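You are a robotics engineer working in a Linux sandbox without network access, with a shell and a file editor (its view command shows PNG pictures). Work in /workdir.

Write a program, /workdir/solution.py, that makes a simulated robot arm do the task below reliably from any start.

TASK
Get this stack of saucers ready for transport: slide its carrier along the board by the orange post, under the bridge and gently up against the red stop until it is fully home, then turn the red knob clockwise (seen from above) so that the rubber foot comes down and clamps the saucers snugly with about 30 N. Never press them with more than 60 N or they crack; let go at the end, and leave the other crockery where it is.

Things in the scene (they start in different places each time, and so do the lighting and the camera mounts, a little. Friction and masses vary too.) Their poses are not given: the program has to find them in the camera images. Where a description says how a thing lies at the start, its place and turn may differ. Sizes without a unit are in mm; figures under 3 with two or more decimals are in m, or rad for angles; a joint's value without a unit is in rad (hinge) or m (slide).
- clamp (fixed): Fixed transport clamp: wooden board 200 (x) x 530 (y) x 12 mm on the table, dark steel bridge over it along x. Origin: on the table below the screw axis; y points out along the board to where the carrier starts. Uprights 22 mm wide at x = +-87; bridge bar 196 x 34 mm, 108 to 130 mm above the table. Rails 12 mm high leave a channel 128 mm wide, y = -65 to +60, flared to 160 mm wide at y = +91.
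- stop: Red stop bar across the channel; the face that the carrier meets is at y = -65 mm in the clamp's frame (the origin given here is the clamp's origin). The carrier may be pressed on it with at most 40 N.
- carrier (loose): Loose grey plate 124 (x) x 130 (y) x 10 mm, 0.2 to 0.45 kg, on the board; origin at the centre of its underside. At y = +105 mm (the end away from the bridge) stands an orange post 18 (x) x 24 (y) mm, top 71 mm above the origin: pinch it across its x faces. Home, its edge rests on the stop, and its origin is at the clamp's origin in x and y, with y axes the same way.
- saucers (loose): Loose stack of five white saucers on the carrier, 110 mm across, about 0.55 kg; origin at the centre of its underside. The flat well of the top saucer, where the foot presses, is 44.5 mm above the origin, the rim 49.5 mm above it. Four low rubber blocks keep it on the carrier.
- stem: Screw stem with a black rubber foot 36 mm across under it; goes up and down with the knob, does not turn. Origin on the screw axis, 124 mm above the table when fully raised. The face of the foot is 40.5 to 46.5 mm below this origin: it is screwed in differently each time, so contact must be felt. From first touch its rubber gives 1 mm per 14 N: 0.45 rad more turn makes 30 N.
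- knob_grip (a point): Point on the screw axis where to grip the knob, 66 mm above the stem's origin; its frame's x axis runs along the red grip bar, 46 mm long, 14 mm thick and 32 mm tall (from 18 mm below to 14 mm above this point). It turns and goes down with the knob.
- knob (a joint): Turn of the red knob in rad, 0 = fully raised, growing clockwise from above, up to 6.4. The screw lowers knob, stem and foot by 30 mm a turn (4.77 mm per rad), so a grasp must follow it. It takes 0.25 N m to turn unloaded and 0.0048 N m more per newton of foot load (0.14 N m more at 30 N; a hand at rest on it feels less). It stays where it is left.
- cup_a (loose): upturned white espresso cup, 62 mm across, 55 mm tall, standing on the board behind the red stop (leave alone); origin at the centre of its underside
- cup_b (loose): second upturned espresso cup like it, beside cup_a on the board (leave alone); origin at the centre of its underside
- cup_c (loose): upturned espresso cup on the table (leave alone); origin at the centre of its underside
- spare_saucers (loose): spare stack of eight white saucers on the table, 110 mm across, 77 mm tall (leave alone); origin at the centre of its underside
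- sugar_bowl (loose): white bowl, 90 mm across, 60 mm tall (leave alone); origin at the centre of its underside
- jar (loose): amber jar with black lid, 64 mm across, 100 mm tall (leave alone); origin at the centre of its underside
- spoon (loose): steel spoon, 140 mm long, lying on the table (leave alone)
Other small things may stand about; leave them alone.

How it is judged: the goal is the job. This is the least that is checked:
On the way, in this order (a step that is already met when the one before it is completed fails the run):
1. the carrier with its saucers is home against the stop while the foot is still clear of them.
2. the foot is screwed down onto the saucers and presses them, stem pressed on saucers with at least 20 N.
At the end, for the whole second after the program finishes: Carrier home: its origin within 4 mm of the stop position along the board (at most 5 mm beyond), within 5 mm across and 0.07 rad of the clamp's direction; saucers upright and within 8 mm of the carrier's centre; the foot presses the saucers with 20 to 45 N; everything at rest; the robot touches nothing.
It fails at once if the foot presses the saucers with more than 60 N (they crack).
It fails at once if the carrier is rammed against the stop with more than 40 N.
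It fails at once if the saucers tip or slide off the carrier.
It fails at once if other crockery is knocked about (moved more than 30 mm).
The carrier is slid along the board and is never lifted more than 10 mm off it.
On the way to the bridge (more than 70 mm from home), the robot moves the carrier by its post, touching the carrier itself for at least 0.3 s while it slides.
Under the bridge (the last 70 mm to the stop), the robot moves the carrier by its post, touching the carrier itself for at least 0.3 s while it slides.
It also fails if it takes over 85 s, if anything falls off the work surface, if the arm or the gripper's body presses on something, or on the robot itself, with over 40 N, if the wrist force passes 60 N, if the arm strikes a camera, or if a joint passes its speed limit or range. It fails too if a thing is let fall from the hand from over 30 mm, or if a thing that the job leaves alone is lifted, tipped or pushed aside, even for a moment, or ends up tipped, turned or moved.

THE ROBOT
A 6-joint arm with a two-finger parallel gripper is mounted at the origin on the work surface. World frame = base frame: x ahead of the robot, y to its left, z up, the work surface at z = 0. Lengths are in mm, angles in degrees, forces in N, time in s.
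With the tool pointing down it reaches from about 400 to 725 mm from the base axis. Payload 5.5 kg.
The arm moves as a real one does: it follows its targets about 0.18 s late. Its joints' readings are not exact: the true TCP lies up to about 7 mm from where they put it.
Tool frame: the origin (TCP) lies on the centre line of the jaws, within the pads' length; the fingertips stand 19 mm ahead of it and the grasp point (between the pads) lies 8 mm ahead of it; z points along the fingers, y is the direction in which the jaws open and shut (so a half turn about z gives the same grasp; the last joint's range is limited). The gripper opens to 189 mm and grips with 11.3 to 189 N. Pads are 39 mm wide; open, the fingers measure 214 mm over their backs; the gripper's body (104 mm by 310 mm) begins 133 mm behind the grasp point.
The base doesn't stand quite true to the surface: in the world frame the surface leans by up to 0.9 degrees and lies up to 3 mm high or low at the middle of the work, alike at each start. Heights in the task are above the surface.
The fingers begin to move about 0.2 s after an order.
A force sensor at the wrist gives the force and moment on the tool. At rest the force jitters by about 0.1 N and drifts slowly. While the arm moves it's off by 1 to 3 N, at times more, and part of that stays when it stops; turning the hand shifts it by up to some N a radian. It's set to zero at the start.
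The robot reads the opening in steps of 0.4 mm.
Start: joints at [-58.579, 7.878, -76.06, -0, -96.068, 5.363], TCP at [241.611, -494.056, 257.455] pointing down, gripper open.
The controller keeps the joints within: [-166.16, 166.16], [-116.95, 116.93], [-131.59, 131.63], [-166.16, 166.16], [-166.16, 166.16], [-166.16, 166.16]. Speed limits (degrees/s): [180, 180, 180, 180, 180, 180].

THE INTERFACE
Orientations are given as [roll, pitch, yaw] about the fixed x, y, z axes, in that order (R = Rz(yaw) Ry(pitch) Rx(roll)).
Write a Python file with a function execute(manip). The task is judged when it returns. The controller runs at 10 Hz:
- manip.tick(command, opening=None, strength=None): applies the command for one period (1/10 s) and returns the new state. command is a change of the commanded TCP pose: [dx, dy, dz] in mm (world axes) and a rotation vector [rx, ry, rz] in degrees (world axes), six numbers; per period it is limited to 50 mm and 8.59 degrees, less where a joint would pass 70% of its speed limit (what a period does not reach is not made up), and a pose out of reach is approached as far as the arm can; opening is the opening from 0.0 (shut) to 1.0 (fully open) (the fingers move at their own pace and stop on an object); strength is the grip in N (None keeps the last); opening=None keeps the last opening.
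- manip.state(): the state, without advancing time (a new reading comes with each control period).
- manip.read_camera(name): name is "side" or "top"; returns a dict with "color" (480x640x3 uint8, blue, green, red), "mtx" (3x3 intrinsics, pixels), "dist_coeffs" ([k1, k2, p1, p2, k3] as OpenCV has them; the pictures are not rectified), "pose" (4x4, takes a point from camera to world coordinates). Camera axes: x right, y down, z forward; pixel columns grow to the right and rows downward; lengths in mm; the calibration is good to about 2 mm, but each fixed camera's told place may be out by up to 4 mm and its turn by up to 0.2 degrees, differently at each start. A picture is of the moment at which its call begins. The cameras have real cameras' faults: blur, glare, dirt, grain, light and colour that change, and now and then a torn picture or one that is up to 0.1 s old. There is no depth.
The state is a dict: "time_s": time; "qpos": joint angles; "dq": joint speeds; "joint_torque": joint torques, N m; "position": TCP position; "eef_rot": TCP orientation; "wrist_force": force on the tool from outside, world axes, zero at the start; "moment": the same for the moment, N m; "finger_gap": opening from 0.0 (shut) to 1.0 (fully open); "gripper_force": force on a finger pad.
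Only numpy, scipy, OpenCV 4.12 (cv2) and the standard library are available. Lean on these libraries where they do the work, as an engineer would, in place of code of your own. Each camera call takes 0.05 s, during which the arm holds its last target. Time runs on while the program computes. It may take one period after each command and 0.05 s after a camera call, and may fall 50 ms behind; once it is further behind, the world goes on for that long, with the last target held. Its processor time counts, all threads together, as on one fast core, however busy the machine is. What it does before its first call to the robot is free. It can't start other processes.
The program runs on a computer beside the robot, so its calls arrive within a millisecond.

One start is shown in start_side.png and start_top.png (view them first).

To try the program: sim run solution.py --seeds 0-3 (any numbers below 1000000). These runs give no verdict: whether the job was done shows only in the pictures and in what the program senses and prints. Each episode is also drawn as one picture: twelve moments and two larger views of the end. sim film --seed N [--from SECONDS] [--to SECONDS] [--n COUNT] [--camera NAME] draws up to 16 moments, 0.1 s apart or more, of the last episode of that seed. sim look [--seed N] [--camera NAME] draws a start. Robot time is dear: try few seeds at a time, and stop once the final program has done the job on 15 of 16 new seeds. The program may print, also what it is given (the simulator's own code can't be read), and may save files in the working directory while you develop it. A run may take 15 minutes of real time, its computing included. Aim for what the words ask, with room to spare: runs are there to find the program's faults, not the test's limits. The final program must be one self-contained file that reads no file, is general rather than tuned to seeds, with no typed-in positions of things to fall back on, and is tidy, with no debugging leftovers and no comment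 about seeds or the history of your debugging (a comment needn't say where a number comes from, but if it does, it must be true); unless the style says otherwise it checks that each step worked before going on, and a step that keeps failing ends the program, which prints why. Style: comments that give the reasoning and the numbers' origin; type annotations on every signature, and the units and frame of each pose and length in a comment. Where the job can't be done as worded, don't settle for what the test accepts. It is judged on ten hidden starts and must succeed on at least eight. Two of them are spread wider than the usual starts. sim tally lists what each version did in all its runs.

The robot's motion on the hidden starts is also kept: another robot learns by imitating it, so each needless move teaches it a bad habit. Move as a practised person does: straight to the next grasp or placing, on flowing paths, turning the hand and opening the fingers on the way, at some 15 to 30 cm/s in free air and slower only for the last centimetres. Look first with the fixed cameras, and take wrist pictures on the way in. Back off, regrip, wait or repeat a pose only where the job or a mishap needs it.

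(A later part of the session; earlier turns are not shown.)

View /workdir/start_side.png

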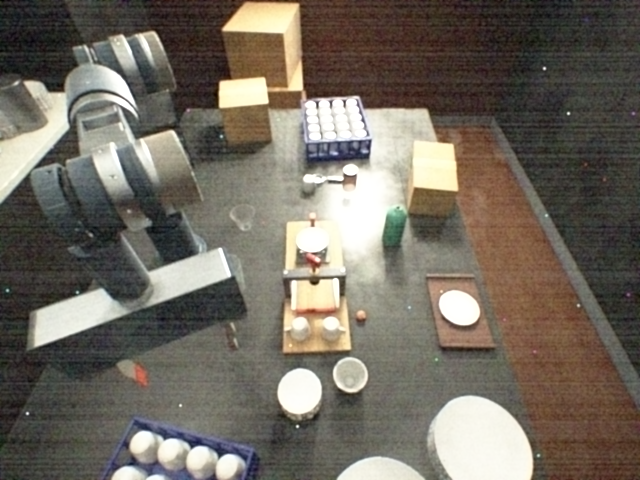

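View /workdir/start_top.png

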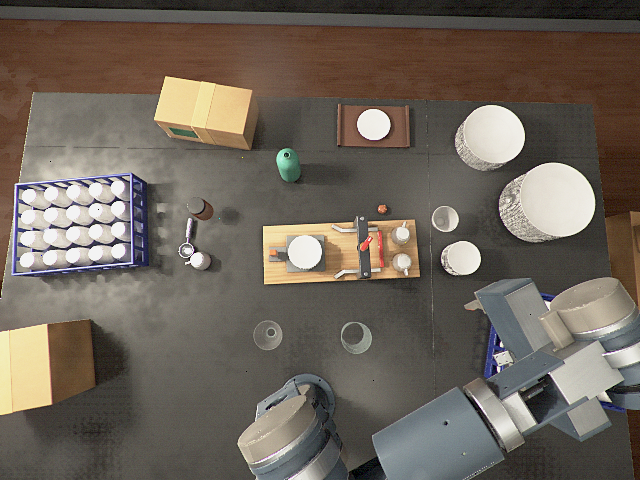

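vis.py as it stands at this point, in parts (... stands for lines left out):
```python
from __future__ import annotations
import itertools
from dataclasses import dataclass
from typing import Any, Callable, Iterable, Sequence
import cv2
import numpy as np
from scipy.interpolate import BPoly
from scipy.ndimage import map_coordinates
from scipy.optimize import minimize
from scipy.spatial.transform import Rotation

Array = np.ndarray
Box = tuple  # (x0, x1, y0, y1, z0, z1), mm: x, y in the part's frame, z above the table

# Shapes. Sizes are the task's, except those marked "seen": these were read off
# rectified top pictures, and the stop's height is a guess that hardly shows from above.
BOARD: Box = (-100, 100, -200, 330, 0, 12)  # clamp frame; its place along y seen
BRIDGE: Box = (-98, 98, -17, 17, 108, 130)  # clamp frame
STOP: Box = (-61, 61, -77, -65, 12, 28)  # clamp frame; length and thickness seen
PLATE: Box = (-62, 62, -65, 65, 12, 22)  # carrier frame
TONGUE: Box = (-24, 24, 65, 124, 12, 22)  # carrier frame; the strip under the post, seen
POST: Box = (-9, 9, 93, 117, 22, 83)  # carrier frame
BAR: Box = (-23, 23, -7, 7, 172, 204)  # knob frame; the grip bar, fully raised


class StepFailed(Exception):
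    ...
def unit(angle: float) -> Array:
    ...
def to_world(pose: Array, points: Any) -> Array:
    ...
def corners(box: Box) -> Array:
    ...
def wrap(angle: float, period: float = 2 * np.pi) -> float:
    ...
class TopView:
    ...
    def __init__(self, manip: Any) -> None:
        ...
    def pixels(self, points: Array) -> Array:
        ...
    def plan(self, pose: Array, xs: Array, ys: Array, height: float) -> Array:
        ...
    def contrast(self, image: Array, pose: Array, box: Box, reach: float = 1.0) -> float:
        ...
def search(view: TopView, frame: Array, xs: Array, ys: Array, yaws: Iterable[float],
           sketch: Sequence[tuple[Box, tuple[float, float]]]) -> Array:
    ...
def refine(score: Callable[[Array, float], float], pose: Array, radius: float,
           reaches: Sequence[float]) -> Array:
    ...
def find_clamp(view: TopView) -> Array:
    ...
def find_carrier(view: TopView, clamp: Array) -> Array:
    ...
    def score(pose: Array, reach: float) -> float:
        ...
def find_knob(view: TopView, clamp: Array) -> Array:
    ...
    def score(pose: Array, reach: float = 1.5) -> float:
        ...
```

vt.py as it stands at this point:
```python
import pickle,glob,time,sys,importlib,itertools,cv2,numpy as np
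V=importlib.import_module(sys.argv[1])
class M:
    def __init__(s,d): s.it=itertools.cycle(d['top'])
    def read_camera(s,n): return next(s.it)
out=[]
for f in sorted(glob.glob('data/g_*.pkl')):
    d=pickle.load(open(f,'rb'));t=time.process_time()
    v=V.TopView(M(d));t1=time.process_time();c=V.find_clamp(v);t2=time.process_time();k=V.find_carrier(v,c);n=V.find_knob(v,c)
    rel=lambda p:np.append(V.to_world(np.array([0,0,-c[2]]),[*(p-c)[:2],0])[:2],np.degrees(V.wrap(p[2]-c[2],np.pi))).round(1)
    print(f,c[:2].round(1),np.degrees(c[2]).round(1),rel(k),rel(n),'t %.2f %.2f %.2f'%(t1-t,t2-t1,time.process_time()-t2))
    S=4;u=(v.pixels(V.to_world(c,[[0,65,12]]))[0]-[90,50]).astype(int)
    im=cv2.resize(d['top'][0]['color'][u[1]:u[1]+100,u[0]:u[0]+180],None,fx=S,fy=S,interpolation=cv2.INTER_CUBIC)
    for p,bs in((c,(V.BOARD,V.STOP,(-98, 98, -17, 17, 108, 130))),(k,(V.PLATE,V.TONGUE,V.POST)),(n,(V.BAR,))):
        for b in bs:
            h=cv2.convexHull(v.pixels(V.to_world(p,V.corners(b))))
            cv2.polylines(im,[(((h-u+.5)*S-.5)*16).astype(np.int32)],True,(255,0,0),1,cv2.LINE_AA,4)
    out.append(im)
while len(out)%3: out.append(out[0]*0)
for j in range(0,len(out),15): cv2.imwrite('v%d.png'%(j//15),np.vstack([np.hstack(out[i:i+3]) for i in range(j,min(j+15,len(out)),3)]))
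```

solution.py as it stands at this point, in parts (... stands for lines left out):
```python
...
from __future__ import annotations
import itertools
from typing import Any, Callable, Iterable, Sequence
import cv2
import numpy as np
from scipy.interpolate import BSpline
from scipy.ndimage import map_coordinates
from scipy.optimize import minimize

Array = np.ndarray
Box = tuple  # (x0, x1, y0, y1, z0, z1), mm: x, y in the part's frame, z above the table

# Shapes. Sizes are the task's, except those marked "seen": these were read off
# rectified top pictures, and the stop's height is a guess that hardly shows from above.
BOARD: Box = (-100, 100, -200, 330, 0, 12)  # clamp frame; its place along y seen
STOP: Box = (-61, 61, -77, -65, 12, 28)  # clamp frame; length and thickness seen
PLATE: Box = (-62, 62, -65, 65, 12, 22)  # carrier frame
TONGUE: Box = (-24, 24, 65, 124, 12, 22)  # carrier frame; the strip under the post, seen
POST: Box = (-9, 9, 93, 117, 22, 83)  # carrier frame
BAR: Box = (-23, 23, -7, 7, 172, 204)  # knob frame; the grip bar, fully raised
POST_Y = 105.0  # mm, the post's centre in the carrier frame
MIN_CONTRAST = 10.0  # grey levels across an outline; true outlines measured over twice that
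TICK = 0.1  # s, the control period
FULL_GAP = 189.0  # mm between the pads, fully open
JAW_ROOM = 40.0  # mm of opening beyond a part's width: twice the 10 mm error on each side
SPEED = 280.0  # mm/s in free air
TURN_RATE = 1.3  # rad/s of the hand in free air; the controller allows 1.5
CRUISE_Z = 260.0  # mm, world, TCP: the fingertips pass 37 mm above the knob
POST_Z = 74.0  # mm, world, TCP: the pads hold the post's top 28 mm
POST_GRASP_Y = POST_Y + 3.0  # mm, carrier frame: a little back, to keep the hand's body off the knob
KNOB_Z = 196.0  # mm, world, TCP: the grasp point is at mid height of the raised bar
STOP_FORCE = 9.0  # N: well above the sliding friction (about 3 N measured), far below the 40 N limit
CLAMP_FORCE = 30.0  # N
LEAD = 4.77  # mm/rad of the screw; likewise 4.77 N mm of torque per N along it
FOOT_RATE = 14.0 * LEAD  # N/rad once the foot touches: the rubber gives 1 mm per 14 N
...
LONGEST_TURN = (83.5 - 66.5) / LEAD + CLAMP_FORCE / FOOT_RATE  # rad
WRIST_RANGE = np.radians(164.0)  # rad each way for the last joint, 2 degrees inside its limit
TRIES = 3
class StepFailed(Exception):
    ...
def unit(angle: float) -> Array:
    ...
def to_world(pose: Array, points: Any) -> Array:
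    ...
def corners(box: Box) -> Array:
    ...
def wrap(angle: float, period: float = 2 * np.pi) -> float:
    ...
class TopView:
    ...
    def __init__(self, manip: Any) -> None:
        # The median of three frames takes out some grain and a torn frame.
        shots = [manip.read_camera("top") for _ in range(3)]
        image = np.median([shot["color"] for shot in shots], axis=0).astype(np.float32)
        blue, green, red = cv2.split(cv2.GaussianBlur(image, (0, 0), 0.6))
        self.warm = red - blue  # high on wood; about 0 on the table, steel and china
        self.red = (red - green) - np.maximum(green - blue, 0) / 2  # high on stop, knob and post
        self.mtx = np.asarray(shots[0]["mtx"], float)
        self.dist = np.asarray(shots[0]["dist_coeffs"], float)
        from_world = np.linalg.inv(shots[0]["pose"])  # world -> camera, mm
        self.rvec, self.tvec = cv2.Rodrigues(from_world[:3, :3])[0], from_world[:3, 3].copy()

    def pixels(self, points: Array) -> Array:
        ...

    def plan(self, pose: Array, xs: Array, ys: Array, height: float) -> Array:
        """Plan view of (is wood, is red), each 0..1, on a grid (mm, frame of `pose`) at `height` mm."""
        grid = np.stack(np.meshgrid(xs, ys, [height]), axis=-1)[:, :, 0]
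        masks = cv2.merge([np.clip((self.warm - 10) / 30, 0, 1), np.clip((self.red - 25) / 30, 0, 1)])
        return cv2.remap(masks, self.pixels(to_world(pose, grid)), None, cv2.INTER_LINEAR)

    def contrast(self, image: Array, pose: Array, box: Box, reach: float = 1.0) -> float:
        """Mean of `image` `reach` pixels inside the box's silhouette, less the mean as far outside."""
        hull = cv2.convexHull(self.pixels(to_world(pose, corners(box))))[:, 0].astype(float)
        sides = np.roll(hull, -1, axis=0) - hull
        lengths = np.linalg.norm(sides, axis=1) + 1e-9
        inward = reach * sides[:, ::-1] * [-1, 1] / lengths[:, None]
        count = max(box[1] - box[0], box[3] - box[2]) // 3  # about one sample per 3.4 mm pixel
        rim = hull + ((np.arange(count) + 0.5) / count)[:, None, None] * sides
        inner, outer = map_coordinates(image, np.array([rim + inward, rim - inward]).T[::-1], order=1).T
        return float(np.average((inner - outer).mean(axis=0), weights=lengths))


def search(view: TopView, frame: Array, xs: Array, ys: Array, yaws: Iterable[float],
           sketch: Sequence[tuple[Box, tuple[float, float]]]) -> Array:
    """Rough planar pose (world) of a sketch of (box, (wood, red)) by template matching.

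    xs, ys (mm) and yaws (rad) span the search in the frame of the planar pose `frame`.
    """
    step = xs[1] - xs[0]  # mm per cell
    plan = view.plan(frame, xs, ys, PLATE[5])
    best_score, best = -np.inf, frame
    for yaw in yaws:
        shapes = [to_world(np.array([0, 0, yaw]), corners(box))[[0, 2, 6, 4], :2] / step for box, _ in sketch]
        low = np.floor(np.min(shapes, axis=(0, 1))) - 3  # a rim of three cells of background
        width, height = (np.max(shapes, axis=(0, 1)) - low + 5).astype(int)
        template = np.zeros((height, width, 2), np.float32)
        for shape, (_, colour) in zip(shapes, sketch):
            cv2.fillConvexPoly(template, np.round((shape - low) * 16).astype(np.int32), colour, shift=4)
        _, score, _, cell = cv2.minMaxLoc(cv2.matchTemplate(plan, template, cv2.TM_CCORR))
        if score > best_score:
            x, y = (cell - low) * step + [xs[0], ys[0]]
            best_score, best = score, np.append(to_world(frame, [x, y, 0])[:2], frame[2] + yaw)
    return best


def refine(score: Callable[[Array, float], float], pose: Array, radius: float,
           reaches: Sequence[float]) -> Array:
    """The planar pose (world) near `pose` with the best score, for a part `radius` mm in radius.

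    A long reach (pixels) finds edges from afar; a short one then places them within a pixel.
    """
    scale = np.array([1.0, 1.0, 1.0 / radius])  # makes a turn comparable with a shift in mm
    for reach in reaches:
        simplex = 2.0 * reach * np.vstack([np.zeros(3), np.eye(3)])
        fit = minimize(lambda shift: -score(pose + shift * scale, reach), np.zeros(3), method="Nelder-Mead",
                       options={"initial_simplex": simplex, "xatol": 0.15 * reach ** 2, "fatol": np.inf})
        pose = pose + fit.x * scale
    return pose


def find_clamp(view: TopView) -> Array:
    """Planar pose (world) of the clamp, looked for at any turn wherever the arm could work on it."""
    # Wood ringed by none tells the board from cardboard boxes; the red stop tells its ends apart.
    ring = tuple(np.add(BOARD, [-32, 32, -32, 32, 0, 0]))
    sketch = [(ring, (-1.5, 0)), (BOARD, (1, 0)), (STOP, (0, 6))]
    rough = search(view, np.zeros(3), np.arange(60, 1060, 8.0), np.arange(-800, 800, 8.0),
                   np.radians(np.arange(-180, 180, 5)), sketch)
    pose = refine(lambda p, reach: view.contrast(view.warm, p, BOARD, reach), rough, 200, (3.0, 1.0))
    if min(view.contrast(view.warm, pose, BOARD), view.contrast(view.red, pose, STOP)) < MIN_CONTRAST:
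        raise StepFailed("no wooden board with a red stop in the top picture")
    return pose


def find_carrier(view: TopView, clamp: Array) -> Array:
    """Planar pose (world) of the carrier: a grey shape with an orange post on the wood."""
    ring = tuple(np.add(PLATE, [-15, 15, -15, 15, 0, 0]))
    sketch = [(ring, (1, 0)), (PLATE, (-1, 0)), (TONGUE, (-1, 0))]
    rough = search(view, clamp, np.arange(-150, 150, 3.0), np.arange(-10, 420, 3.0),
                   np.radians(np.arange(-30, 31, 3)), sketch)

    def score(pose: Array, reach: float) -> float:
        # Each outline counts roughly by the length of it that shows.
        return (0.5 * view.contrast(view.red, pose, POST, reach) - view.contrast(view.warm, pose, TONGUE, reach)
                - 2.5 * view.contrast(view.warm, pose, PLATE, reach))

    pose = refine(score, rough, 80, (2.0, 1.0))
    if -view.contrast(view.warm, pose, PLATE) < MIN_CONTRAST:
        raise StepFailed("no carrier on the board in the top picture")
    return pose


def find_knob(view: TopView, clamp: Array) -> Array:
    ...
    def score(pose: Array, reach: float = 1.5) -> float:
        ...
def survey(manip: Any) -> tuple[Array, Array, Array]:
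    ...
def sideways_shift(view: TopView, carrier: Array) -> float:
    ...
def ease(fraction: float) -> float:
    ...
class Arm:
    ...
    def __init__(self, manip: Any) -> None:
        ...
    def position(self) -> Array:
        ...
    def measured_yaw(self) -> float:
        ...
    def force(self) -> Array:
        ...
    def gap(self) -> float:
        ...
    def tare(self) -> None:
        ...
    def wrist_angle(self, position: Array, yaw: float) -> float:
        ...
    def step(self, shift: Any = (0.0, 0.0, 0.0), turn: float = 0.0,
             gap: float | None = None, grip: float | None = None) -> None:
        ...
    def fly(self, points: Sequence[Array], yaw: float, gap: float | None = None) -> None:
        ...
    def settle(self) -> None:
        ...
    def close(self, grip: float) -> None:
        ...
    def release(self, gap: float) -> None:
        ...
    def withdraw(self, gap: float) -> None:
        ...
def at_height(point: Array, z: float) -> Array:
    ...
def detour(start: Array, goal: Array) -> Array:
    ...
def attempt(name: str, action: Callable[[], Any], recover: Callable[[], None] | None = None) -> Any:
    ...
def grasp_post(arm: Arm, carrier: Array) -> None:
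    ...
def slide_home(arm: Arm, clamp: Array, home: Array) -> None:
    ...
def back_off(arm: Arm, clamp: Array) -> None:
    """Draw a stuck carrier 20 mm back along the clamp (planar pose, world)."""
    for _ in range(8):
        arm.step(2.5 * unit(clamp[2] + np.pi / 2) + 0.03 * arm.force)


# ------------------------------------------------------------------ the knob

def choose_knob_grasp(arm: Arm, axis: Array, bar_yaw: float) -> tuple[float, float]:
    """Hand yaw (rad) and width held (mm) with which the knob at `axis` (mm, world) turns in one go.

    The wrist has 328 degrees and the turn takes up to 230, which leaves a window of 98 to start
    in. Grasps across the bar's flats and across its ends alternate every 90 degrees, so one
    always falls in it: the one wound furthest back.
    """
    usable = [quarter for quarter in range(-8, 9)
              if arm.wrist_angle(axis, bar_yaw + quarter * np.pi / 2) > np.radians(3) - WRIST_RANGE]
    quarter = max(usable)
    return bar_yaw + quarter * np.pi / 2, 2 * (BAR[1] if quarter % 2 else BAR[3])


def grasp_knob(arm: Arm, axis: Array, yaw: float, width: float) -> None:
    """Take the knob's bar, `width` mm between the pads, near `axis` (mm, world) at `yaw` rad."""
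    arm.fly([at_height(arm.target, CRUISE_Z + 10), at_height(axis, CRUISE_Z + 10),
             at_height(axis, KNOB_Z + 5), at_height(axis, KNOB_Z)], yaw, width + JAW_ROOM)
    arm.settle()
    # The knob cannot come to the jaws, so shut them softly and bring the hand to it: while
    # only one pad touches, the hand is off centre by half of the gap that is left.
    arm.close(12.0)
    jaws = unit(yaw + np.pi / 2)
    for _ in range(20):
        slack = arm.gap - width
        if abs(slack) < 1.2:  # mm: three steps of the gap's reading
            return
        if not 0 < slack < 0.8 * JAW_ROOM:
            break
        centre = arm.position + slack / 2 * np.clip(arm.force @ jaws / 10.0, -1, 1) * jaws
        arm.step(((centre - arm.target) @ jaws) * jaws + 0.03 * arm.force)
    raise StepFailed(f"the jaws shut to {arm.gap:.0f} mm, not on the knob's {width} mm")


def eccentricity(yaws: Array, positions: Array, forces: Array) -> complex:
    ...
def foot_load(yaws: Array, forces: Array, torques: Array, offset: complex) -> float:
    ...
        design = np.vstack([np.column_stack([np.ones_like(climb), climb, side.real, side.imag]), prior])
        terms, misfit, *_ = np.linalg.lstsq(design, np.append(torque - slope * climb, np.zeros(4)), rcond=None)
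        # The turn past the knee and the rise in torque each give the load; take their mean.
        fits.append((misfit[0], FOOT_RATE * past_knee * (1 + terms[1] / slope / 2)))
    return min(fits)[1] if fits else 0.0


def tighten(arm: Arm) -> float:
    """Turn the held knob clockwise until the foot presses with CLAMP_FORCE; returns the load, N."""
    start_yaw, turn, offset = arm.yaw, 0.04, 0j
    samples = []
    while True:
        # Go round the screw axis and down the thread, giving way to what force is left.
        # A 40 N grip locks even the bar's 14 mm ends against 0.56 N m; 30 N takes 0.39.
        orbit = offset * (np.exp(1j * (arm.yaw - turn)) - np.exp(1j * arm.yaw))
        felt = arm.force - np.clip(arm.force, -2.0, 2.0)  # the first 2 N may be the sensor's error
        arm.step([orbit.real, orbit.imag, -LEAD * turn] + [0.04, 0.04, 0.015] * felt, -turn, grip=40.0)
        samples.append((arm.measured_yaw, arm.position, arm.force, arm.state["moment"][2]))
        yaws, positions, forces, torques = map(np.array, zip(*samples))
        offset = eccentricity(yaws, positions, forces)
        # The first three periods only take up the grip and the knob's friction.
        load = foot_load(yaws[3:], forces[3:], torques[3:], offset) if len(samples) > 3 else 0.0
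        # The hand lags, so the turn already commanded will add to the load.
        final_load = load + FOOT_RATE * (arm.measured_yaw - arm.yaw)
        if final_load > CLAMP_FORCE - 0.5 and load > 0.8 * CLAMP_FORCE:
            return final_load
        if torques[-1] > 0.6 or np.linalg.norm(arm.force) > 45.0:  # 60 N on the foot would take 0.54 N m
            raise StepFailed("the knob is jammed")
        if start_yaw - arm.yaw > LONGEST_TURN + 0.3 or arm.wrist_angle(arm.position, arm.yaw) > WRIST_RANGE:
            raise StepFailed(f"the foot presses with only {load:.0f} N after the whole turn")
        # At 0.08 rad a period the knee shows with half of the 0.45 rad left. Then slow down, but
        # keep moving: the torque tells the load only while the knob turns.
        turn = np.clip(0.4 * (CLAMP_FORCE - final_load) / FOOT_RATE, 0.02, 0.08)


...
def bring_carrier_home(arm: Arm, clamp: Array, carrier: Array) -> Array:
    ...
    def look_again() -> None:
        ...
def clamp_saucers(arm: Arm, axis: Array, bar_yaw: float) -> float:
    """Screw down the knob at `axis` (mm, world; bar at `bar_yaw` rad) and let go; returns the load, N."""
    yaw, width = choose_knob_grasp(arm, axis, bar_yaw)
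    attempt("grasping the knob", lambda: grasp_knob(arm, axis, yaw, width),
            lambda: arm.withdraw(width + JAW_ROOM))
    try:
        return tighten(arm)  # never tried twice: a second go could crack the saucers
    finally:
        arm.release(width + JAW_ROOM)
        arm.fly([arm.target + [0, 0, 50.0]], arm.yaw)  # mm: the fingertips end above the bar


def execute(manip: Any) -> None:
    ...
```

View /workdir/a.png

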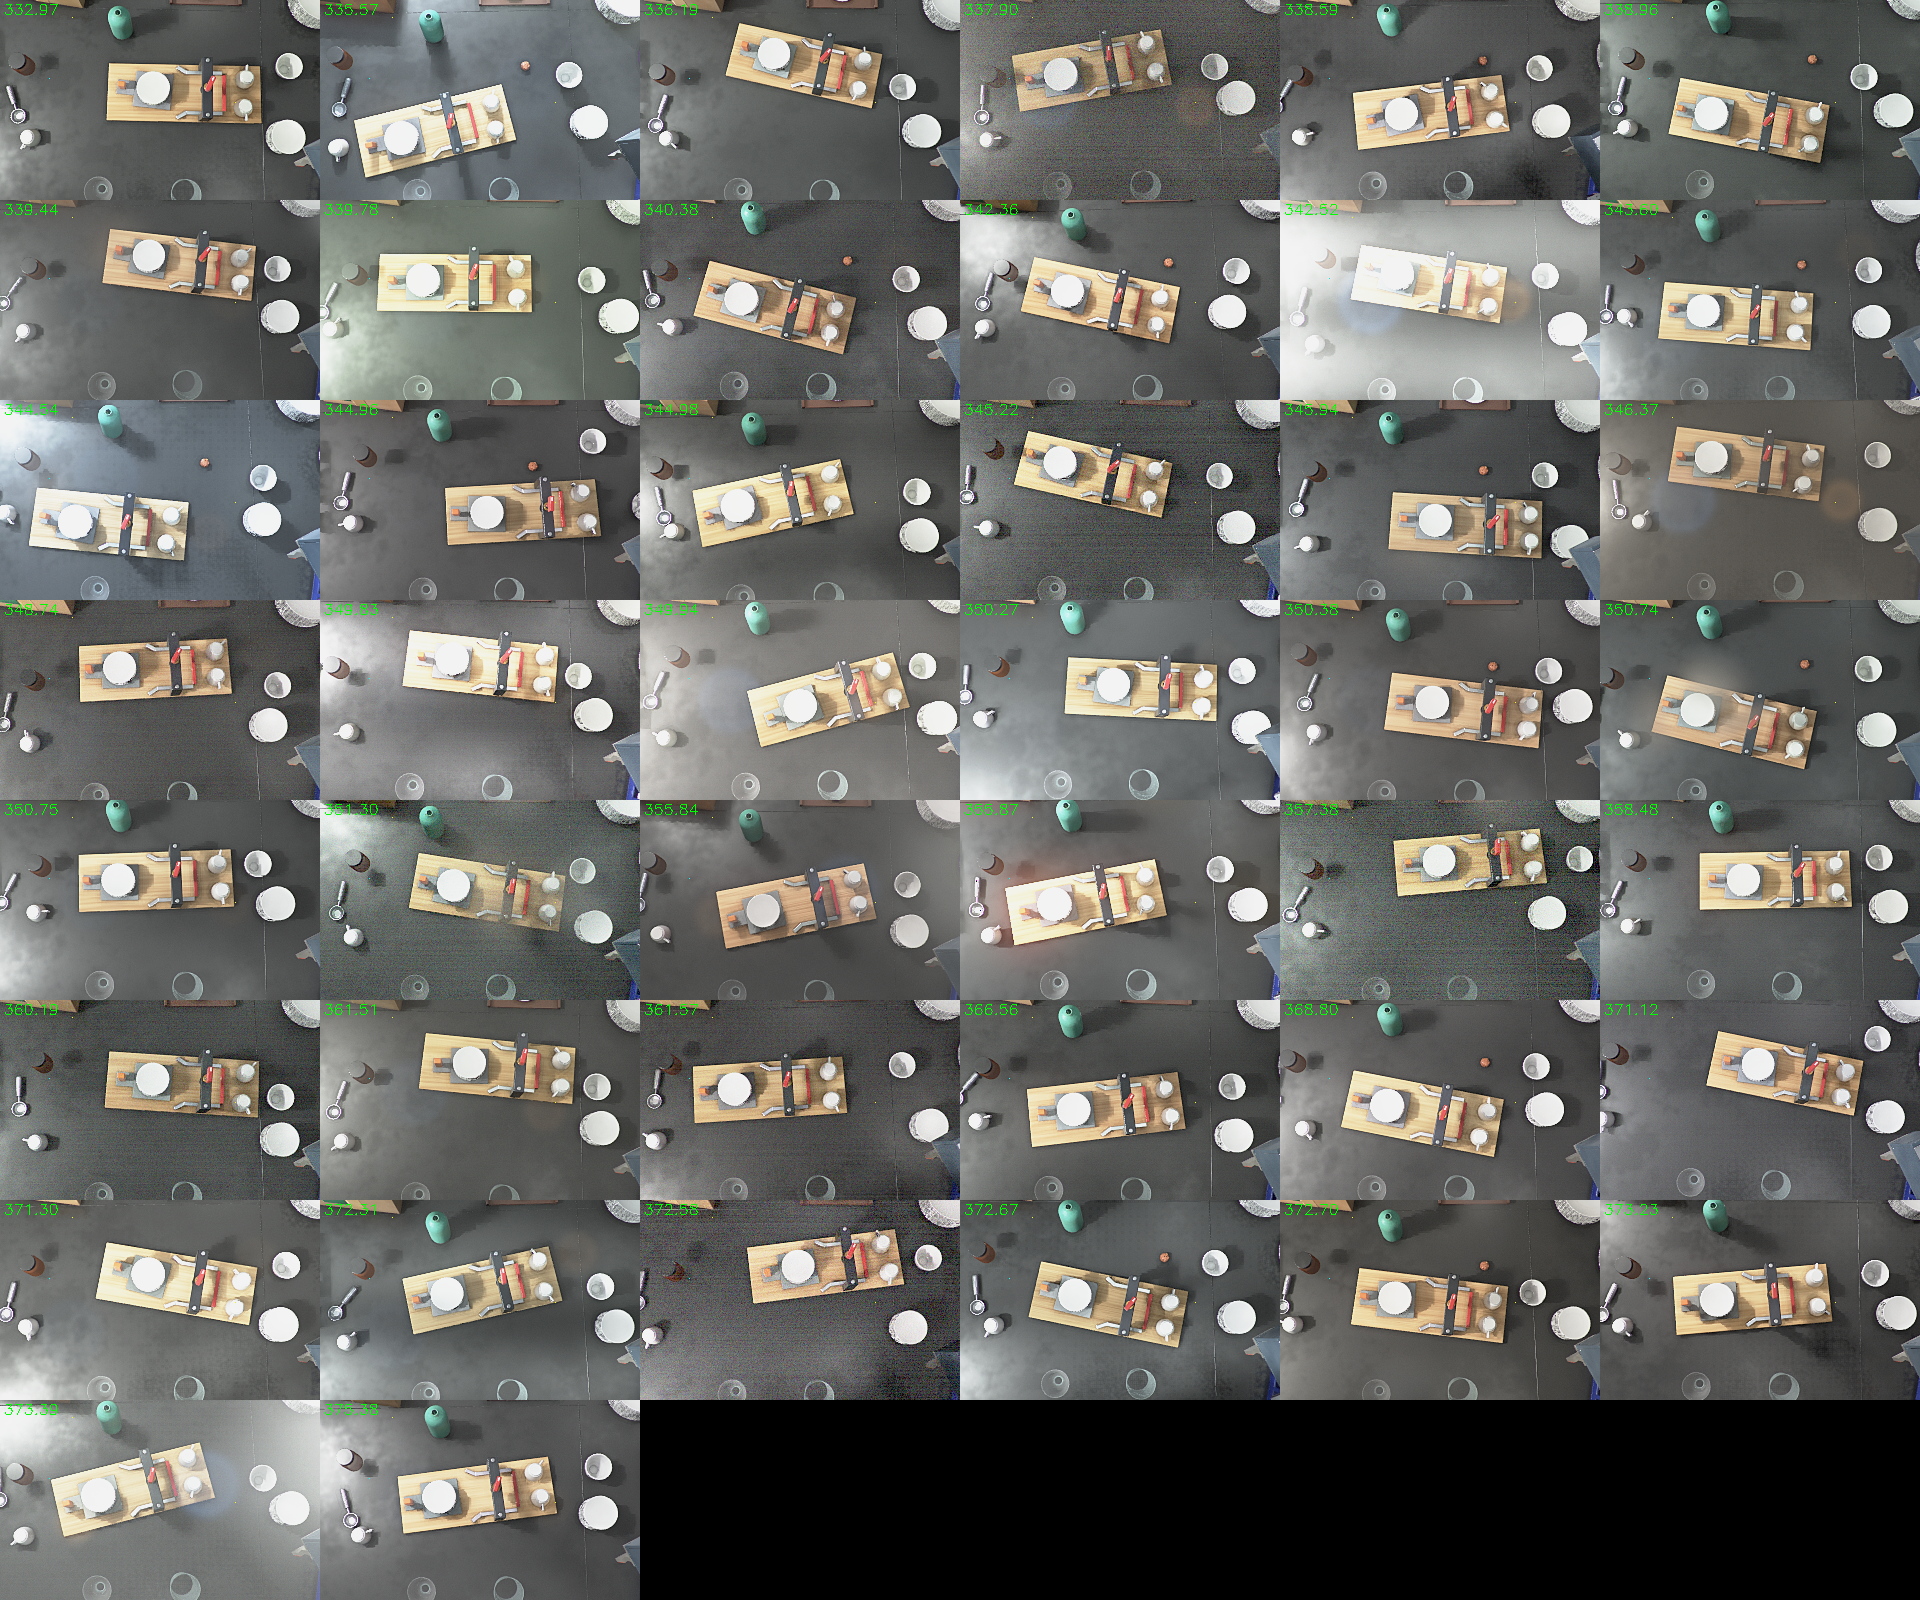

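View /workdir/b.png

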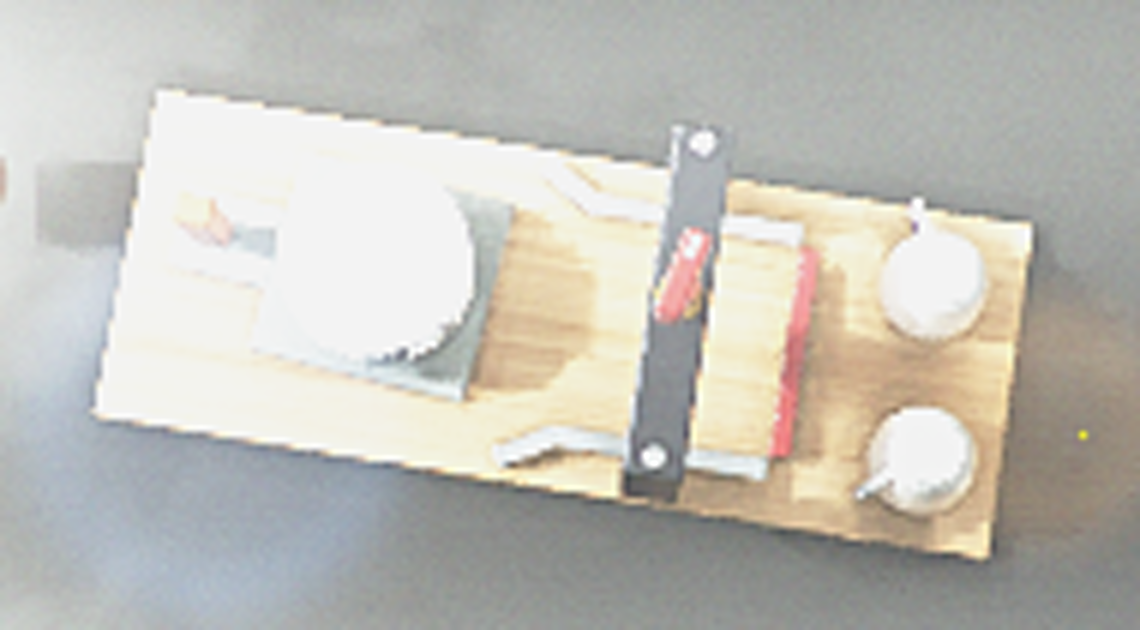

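```bash
cd /workdir; cat > p2.py <<'EOF'
s=open('solution.py').read()
def rep(a,b):
    global s
    assert s.count(a)==1,a
    s=s.replace(a,b)
def between(a,b,new):
    global s
    i=s.index(a);j=s.index(b,i);s=s[:i]+new+s[j:]
rep("BOARD: Box = (-100, 100, -200, 330, 0, 12)  # clamp frame; its place along y seen","BOARD: Box = (-100, 100, -200, 330, 12, 12)  # clamp frame; the top face, its place along y seen")
rep('''        self.red = (red''','''        self.wood = (red + self.warm) / 2  # with brightness too, as glare can bleach the board white
        self.red = (red''')
between("    def plan(","    def contrast(",'''    def plan(self, image: Array, pose: Array, xs: Array, ys: Array) -> Array:
        """Plan view of `image` at the plate's height, on a grid xs, ys (mm, frame of planar `pose`)."""
        grid = np.stack(np.meshgrid(xs, ys, [PLATE[5]]), axis=-1)[:, :, 0]
        return cv2.remap(image, self.pixels(to_world(pose, grid)), None, cv2.INTER_LINEAR,
                         borderMode=cv2.BORDER_REPLICATE)

''')
between("def search(","def refine(",'''def local_contrast(plan: Array) -> Array:
    """A plan view less its surroundings' mean, which drops glare and colour casts."""
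    return plan - cv2.GaussianBlur(plan, (0, 0), 3.0)


def search(view: TopView, image: Array, frame: Array, xs: Array, ys: Array, yaws: Iterable[float],
           sketch: Sequence[tuple[Box, tuple[float, float]]]) -> Array:
    """Rough planar pose (world) of a sketch, (box, (shade in `image`, redness)) each, by template matching.

    xs, ys (mm) and yaws (rad) span the search in the frame of the planar pose `frame`.
    """
    step = xs[1] - xs[0]  # mm per cell
    plan = local_contrast(view.plan(cv2.merge([image, view.red]), frame, xs, ys))
    plan = np.clip(plan, -12, 12)  # grey levels: a faint edge of the right shape beats a strong wrong one
    best_score, best = -np.inf, frame
    for yaw in yaws:
        shapes = [to_world(np.array([0, 0, yaw]), corners(box))[[0, 2, 6, 4], :2] / step for box, _ in sketch]
        low = np.floor(np.min(shapes, axis=(0, 1))) - 6  # a rim of six cells of background
        width, height = (np.max(shapes, axis=(0, 1)) - low + 8).astype(int)
        template = np.zeros((height, width, 2), np.float32)
        for shape, (_, colour) in zip(shapes, sketch):
            cv2.fillConvexPoly(template, np.round((shape - low) * 16).astype(np.int32), colour, shift=4)
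        _, score, _, cell = cv2.minMaxLoc(cv2.matchTemplate(plan, local_contrast(template), cv2.TM_CCORR))
        if score > best_score:
            x, y = (cell - low) * step + [xs[0], ys[0]]
            best_score, best = score, np.append(to_world(frame, [x, y, 0])[:2], frame[2] + yaw)
    return best


''')
between("    # Wood ringed by none","        raise StepFailed(\"no wooden",'''    # The red stop and the gap that the dark bridge cuts in the wood tell the board's ends apart.
    sketch = [(BOARD, (1, 0)), (BRIDGE, (0.5, 0)), (STOP, (1, 1.5))]
    rough = search(view, view.wood, np.zeros(3), np.arange(60, 1060, 8.0), np.arange(-800, 800, 8.0),
                   np.radians(np.arange(-180, 180, 5)), sketch)
    pose = refine(lambda p, reach: view.contrast(view.wood, p, BOARD, reach), rough, 200, (3.0, 1.0))
    if min(view.contrast(view.wood, pose, BOARD), view.contrast(view.red, pose, STOP)) < MIN_CONTRAST:
''')
rep("STOP: Box =","BRIDGE: Box = (-98, 98, -17, 17, 108, 130)  # clamp frame\nSTOP: Box =")
between("    ring = tuple(np.add(PLATE","\n    def score",'''    rough = search(view, view.warm, clamp, np.arange(-150, 150, 3.0), np.arange(-10, 420, 3.0),
                   np.radians(np.arange(-30, 31, 3)), [(PLATE, (-1, 0)), (TONGUE, (-1, 0)), (POST, (-0.5, 0.5))])
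''')
rep("    if -view.contrast(view.warm, pose, PLATE) < MIN_CONTRAST:","    if score(pose, 1.0) < 2 * MIN_CONTRAST:  # half of the outlines may be lost in glare")
# knob
rep('''        if abs(slack) < 1.2:  # mm: three steps of the gap's reading
            return
        if not 0 < slack < 0.8 * JAW_ROOM:
            break
        centre = arm.position + slack / 2 * np.clip(arm.force @ jaws / 10.0, -1, 1) * jaws
        arm.step(((centre - arm.target) @ jaws) * jaws + 0.03 * arm.force)
''','''        if abs(slack) < 1.2 and np.linalg.norm(arm.force) < 20.0:  # mm (three steps of the reading), N
            return
        if not -1.2 < slack < 0.8 * JAW_ROOM:
            break
        # A third of that each period, since the arm takes about three periods to follow.
        centring = slack / 6 * np.clip(arm.force @ jaws / 10.0, -1, 1) * jaws
        arm.step(centring + give_way(arm))
''')
rep('''def choose_knob_grasp(''','''def give_way(arm: Arm) -> Array:
    """This period's shift (mm, world) that eases the knob's force on the hand."""
    felt = arm.force - np.clip(arm.force, -2.0, 2.0)  # the first 2 N may be the sensor's error
    return felt * [0.04, 0.04, 0.02]  # mm/N; less upwards, where the arm is stiffer


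def choose_knob_grasp(''')
rep("def tighten(arm: Arm) -> float:\n    \"\"\"Turn the held knob clockwise until the foot presses with CLAMP_FORCE; returns the load, N.\"\"\"\n",
'''def tighten(arm: Arm, width: float) -> float:
    """Turn the knob, held across `width` mm, clockwise until the foot presses enough; returns the load, N."""
    # Grip just enough for the 0.39 N m, so that the pads slip before a sticking joint strains
    # the wrist: 16 N on the 39 mm of flat under the pads, or 30 N on the 14 mm ends.
    grip = 16.0 if width == 2 * BAR[3] else 30.0
''')
rep("        # A 40 N grip locks even the bar's 14 mm ends against 0.56 N m; 30 N takes 0.39.\n","")
rep('''        felt = arm.force - np.clip(arm.force, -2.0, 2.0)  # the first 2 N may be the sensor's error
        arm.step([orbit.real, orbit.imag, -LEAD * turn] + [0.04, 0.04, 0.015] * felt, -turn, grip=40.0)
''','''        arm.step([orbit.real, orbit.imag, -LEAD * turn] + give_way(arm), -turn, grip=grip)
''')
rep("return tighten(arm)  #","return tighten(arm, width)  #")
rep('''        if torques[-1] > 0.6 or np.linalg.norm(arm.force) > 45.0:  # 60 N on the foot would take 0.54 N m
''','''        # Last resort: 60 N on the foot would take 0.54 N m, and the wrist may bear 60 N.
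        if torques[-1] + LEAD * arm.force[2] / 1000 > 0.52 or np.linalg.norm(arm.force) > 52.0:
''')
open('solution.py','w').write(s)
EOF
python3 p2.py
sed -i "s/'t %.2f %.2f %.2f'%(t1-t,t2-t1,time.process_time()-t2))/'t %.2f'%(time.process_time()-t),np.round([v.contrast(v.wood,c,V.BOARD),v.contrast(v.red,c,V.STOP),v.contrast(v.warm,k,V.PLATE),v.contrast(v.red,n,V.BAR)]))/" vt.py; python3 vt.py solution
```

View /workdir/v0.png

```text
data/g_332.97.pkl [ 551.8 -212.7] 0.3 [  6.7 171.9  -5.2] [ -1.2   0.7 -26.3] t 0.27 [ 86.  87. -55.  87.]
data/g_335.57.pkl [438.3  17.5] 12.9 [ -3.4 173.7  -1.3] [ -0.1   0.  -24. ] t 0.25 [ 75.  99. -40.  87.]
data/g_336.19.pkl [ 643.5 -147.6] -12.3 [  2.8 171.7  -3.4] [ -0.2   0.7 -25.2] t 0.24 [ 89.  83. -52.  75.]
data/g_337.90.pkl [617.1 -45.1] 9.2 [ -7.4 165.1  -0.9] [-0.6  0.9 -8.6] t 0.26 [ 64.  53. -39.  61.]
data/g_338.59.pkl [ 474.7 -133.2] 6.6 [  0.2 163.4   5.6] [ -0.7   1.5 -25.8] t 0.27 [ 86.  65. -55.  83.]
data/g_338.96.pkl [419.5 -93.1] -10.0 [ -6.8 188.8   0.9] [ -0.1  -0.1 -28.4] t 0.25 [ 83.  78. -56.  84.]
data/g_339.44.pkl [ 617.4 -212.1] -8.5 [  6.2 175.6  -4.8] [ -0.5   0.8 -30.8] t 0.24 [ 81.  77. -45.  86.]
data/g_339.78.pkl [582.8 -39. ] -0.1 [ -0.9 166.5   0.3] [ -0.5  -0.6 -23.2] t 0.26 [ 74.  84. -43.  81.]
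data/g_340.38.pkl [467.9 -56. ] -13.8 [ -6.2 175.5  -2.7] [ -0.4  -0.  -13.8] t 0.26 [ 85.  73. -48.  89.]
data/g_342.36.pkl [509.6 -69.5] -13.9 [ -2.3 174.6  -2.9] [ 0.4  0.3 -8.1] t 0.26 [ 84.  55. -54.  73.]
data/g_342.52.pkl [572.5 -93.2] -9.6 [  9.5 174.4  -4.7] [  0.4  -0.8 -10.8] t 0.24 [ 43.  59. -19.  43.]
data/g_343.60.pkl [468.  -73.8] -5.7 [  3.2 174.4   0.8] [ -0.4  -0.5 -27.1] t 0.24 [ 82.  51. -50.  82.]
data/g_344.54.pkl [429.4  21.6] -6.3 [ -7.4 172.   -5.3] [ -0.3   0.1 -16.3] t 0.25 [ 66.  58. -36.  78.]
data/g_344.96.pkl [ 493.1 -270.9] 3.1 [  0.6 190.3  -3.3] [-0.2  0.5 -6.1] t 0.27 [ 77.  80. -46.  81.]
data/g_344.98.pkl [550.3 -42.6] 10.9 [  5.2 178.4   4.9] [ -0.5   0.3 -19.2] t 0.24 [ 83.  65. -45.  76.]
data/g_345.22.pkl [608.7 -62.8] -11.8 [  2.6 182.1  -5.1] [ -0.7  -0.  -31.7] t 0.26 [ 90.  78. -50.  71.]
data/g_345.94.pkl [ 450.1 -247.7] -2.6 [ 4.300e+00  1.748e+02 -1.000e-01] [ -0.8   0.2 -38.1] t 0.24 [ 73.  80. -46.  84.]
data/g_346.37.pkl [619.7 -93.4] -9.1 [ -5.6 183.8   4.2] [ -0.2   0.5 -11.9] t 0.24 [ 63.  30. -36.  59.]
data/g_348.74.pkl [ 644.9 -142.7] 2.2 [  2.8 183.6  -1.1] [ -0.8   1.8 -31.7] t 0.26 [ 89.  84. -48.  83.]
data/g_349.83.pkl [ 625.4 -171.4] -4.8 [ 2.600e+00  1.669e+02 -1.000e-01] [ -1.3   1.2 -31.3] t 0.25 [ 69.  91. -38.  76.]
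data/g_349.94.pkl [ 516.6 -217.2] 13.2 [ -3.6 165.9   5.5] [ -1.8   0.1 -36.4] t 0.26 [ 71.  71. -43.  58.]
data/g_350.27.pkl [ 535.9 -224.4] -3.5 [  2.7 163.4  -5.2] [ -0.   -0.6 -14. ] t 0.23 [ 79.  70. -51.  77.]
data/g_350.38.pkl [ 478.5 -210.5] -7.1 [  6.2 176.4   3.9] [ -0.2   0.9 -24.5] t 0.24 [ 83.  62. -45.  80.]
data/g_350.74.pkl [438.1 -65.8] -13.9 [  5.3 187.    2.6] [ -0.5  -0.1 -23. ] t 0.25 [ 70.  67. -37.  51.]
data/g_350.75.pkl [ 572.4 -111.6] 2.6 [ -3.3 186.9  -1.8] [ -0.2   0.8 -18.5] t 0.25 [ 80.  65. -48.  82.]
data/g_351.30.pkl [ 539.2 -177.1] -8.9 [ -5.1 184.4  -2.8] [ 0.  -0.4 -4.6] t 0.26 [ 64.  68. -43.  72.]
data/g_355.84.pkl [ 529.1 -140.4] 11.7 [ -3.3 178.6   3.4] [ -0.1  -0.2 -35.3] t 0.24 [ 76.  59. -41.  70.]
data/g_355.87.pkl [503.8 -27.1] 10.3 [  5.4 163.1   1.4] [ -0.3  -1.3 -20.5] t 0.26 [ 57.  90. -29.  65.]
data/g_357.38.pkl [ 662.9 -268. ] 4.5 [  2.  178.1  -1.5] [ -1.    1.6 -11. ] t 0.26 [ 84.  74. -48.  74.]
data/g_358.48.pkl [ 580.3 -178.6] 2.4 [ -6.  173.4  -4. ] [ -1.3   0.8 -33.3] t 0.25 [ 79.  80. -55.  81.]
data/g_360.19.pkl [ 585.4 -213. ] -4.2 [  1.1 170.7  -1.2] [ 0.  -0.1 -5.2] t 0.26 [ 81.  73. -47.  69.]
data/g_361.51.pkl [ 649.1 -196.9] -4.3 [ -3.1 163.8   5.1] [  0.2   0.2 -10.9] t 0.26 [ 79.  69. -46.  82.]
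data/g_361.57.pkl [559.9 -60.9] 2.6 [  1.9 178.4   0.6] [  0.1   1.4 -20.5] t 0.25 [ 88.  74. -47.  87.]
data/g_366.56.pkl [ 500.9 -116.6] 8.1 [  6.1 172.7  -1.6] [ -0.7   0.7 -37.9] t 0.25 [ 80.  80. -56.  88.]
data/g_368.80.pkl [453.8 -96.1] -10.7 [ -1.8 181.8  -0.9] [ 0.   0.2 -9.7] t 0.24 [ 81.  60. -49.  89.]
data/g_371.12.pkl [ 587.8 -247.6] -10.3 [  1.3 165.7   4. ] [ -0.6   0.  -33.9] t 0.25 [ 93.  73. -58.  79.]
data/g_371.30.pkl [ 561.1 -177.1] -10.3 [  5.5 161.8  -5.4] [ -0.3  -0.7 -13.7] t 0.24 [ 84.  77. -45.  89.]
data/g_372.31.pkl [ 578.8 -128.3] 11.3 [  4.8 184.1  -1.6] [ 0.7  0.3 -7.8] t 0.24 [ 74.  85. -43.  70.]
data/g_372.58.pkl [ 660.7 -244. ] 8.1 [1.000e-01 1.625e+02 3.500e+00] [ -1.2   1.7 -34. ] t 0.24 [ 93.  77. -53.  84.]
data/g_372.67.pkl [ 468.3 -114.3] -11.8 [  2.7 181.7  -2.3] [ -0.2  -0.1 -27.8] t 0.24 [ 84.  69. -49.  90.]
data/g_372.70.pkl [ 500.5 -124.1] -8.2 [  4.9 184.6   3.8] [-0.2  0.5 -9.1] t 0.26 [ 91.  80. -55.  85.]
data/g_373.23.pkl [ 512. -118.] 5.9 [ 1.000e+00  1.794e+02 -1.000e-01] [-0.7  0.9 -1.3] t 0.25 [ 90.  69. -45.  73.]
data/g_373.39.pkl [558.2 -53.8] 12.8 [ -0.2 178.1   0.2] [  0.2   0.1 -25.5] t 0.27 [ 62.  64. -34.  66.]
data/g_375.38.pkl [ 555.1 -114.9] 7.0 [  2.2 187.7   0.8] [ -0.6   0.1 -25.7] t 0.25 [ 86.  52. -49.  83.]
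```

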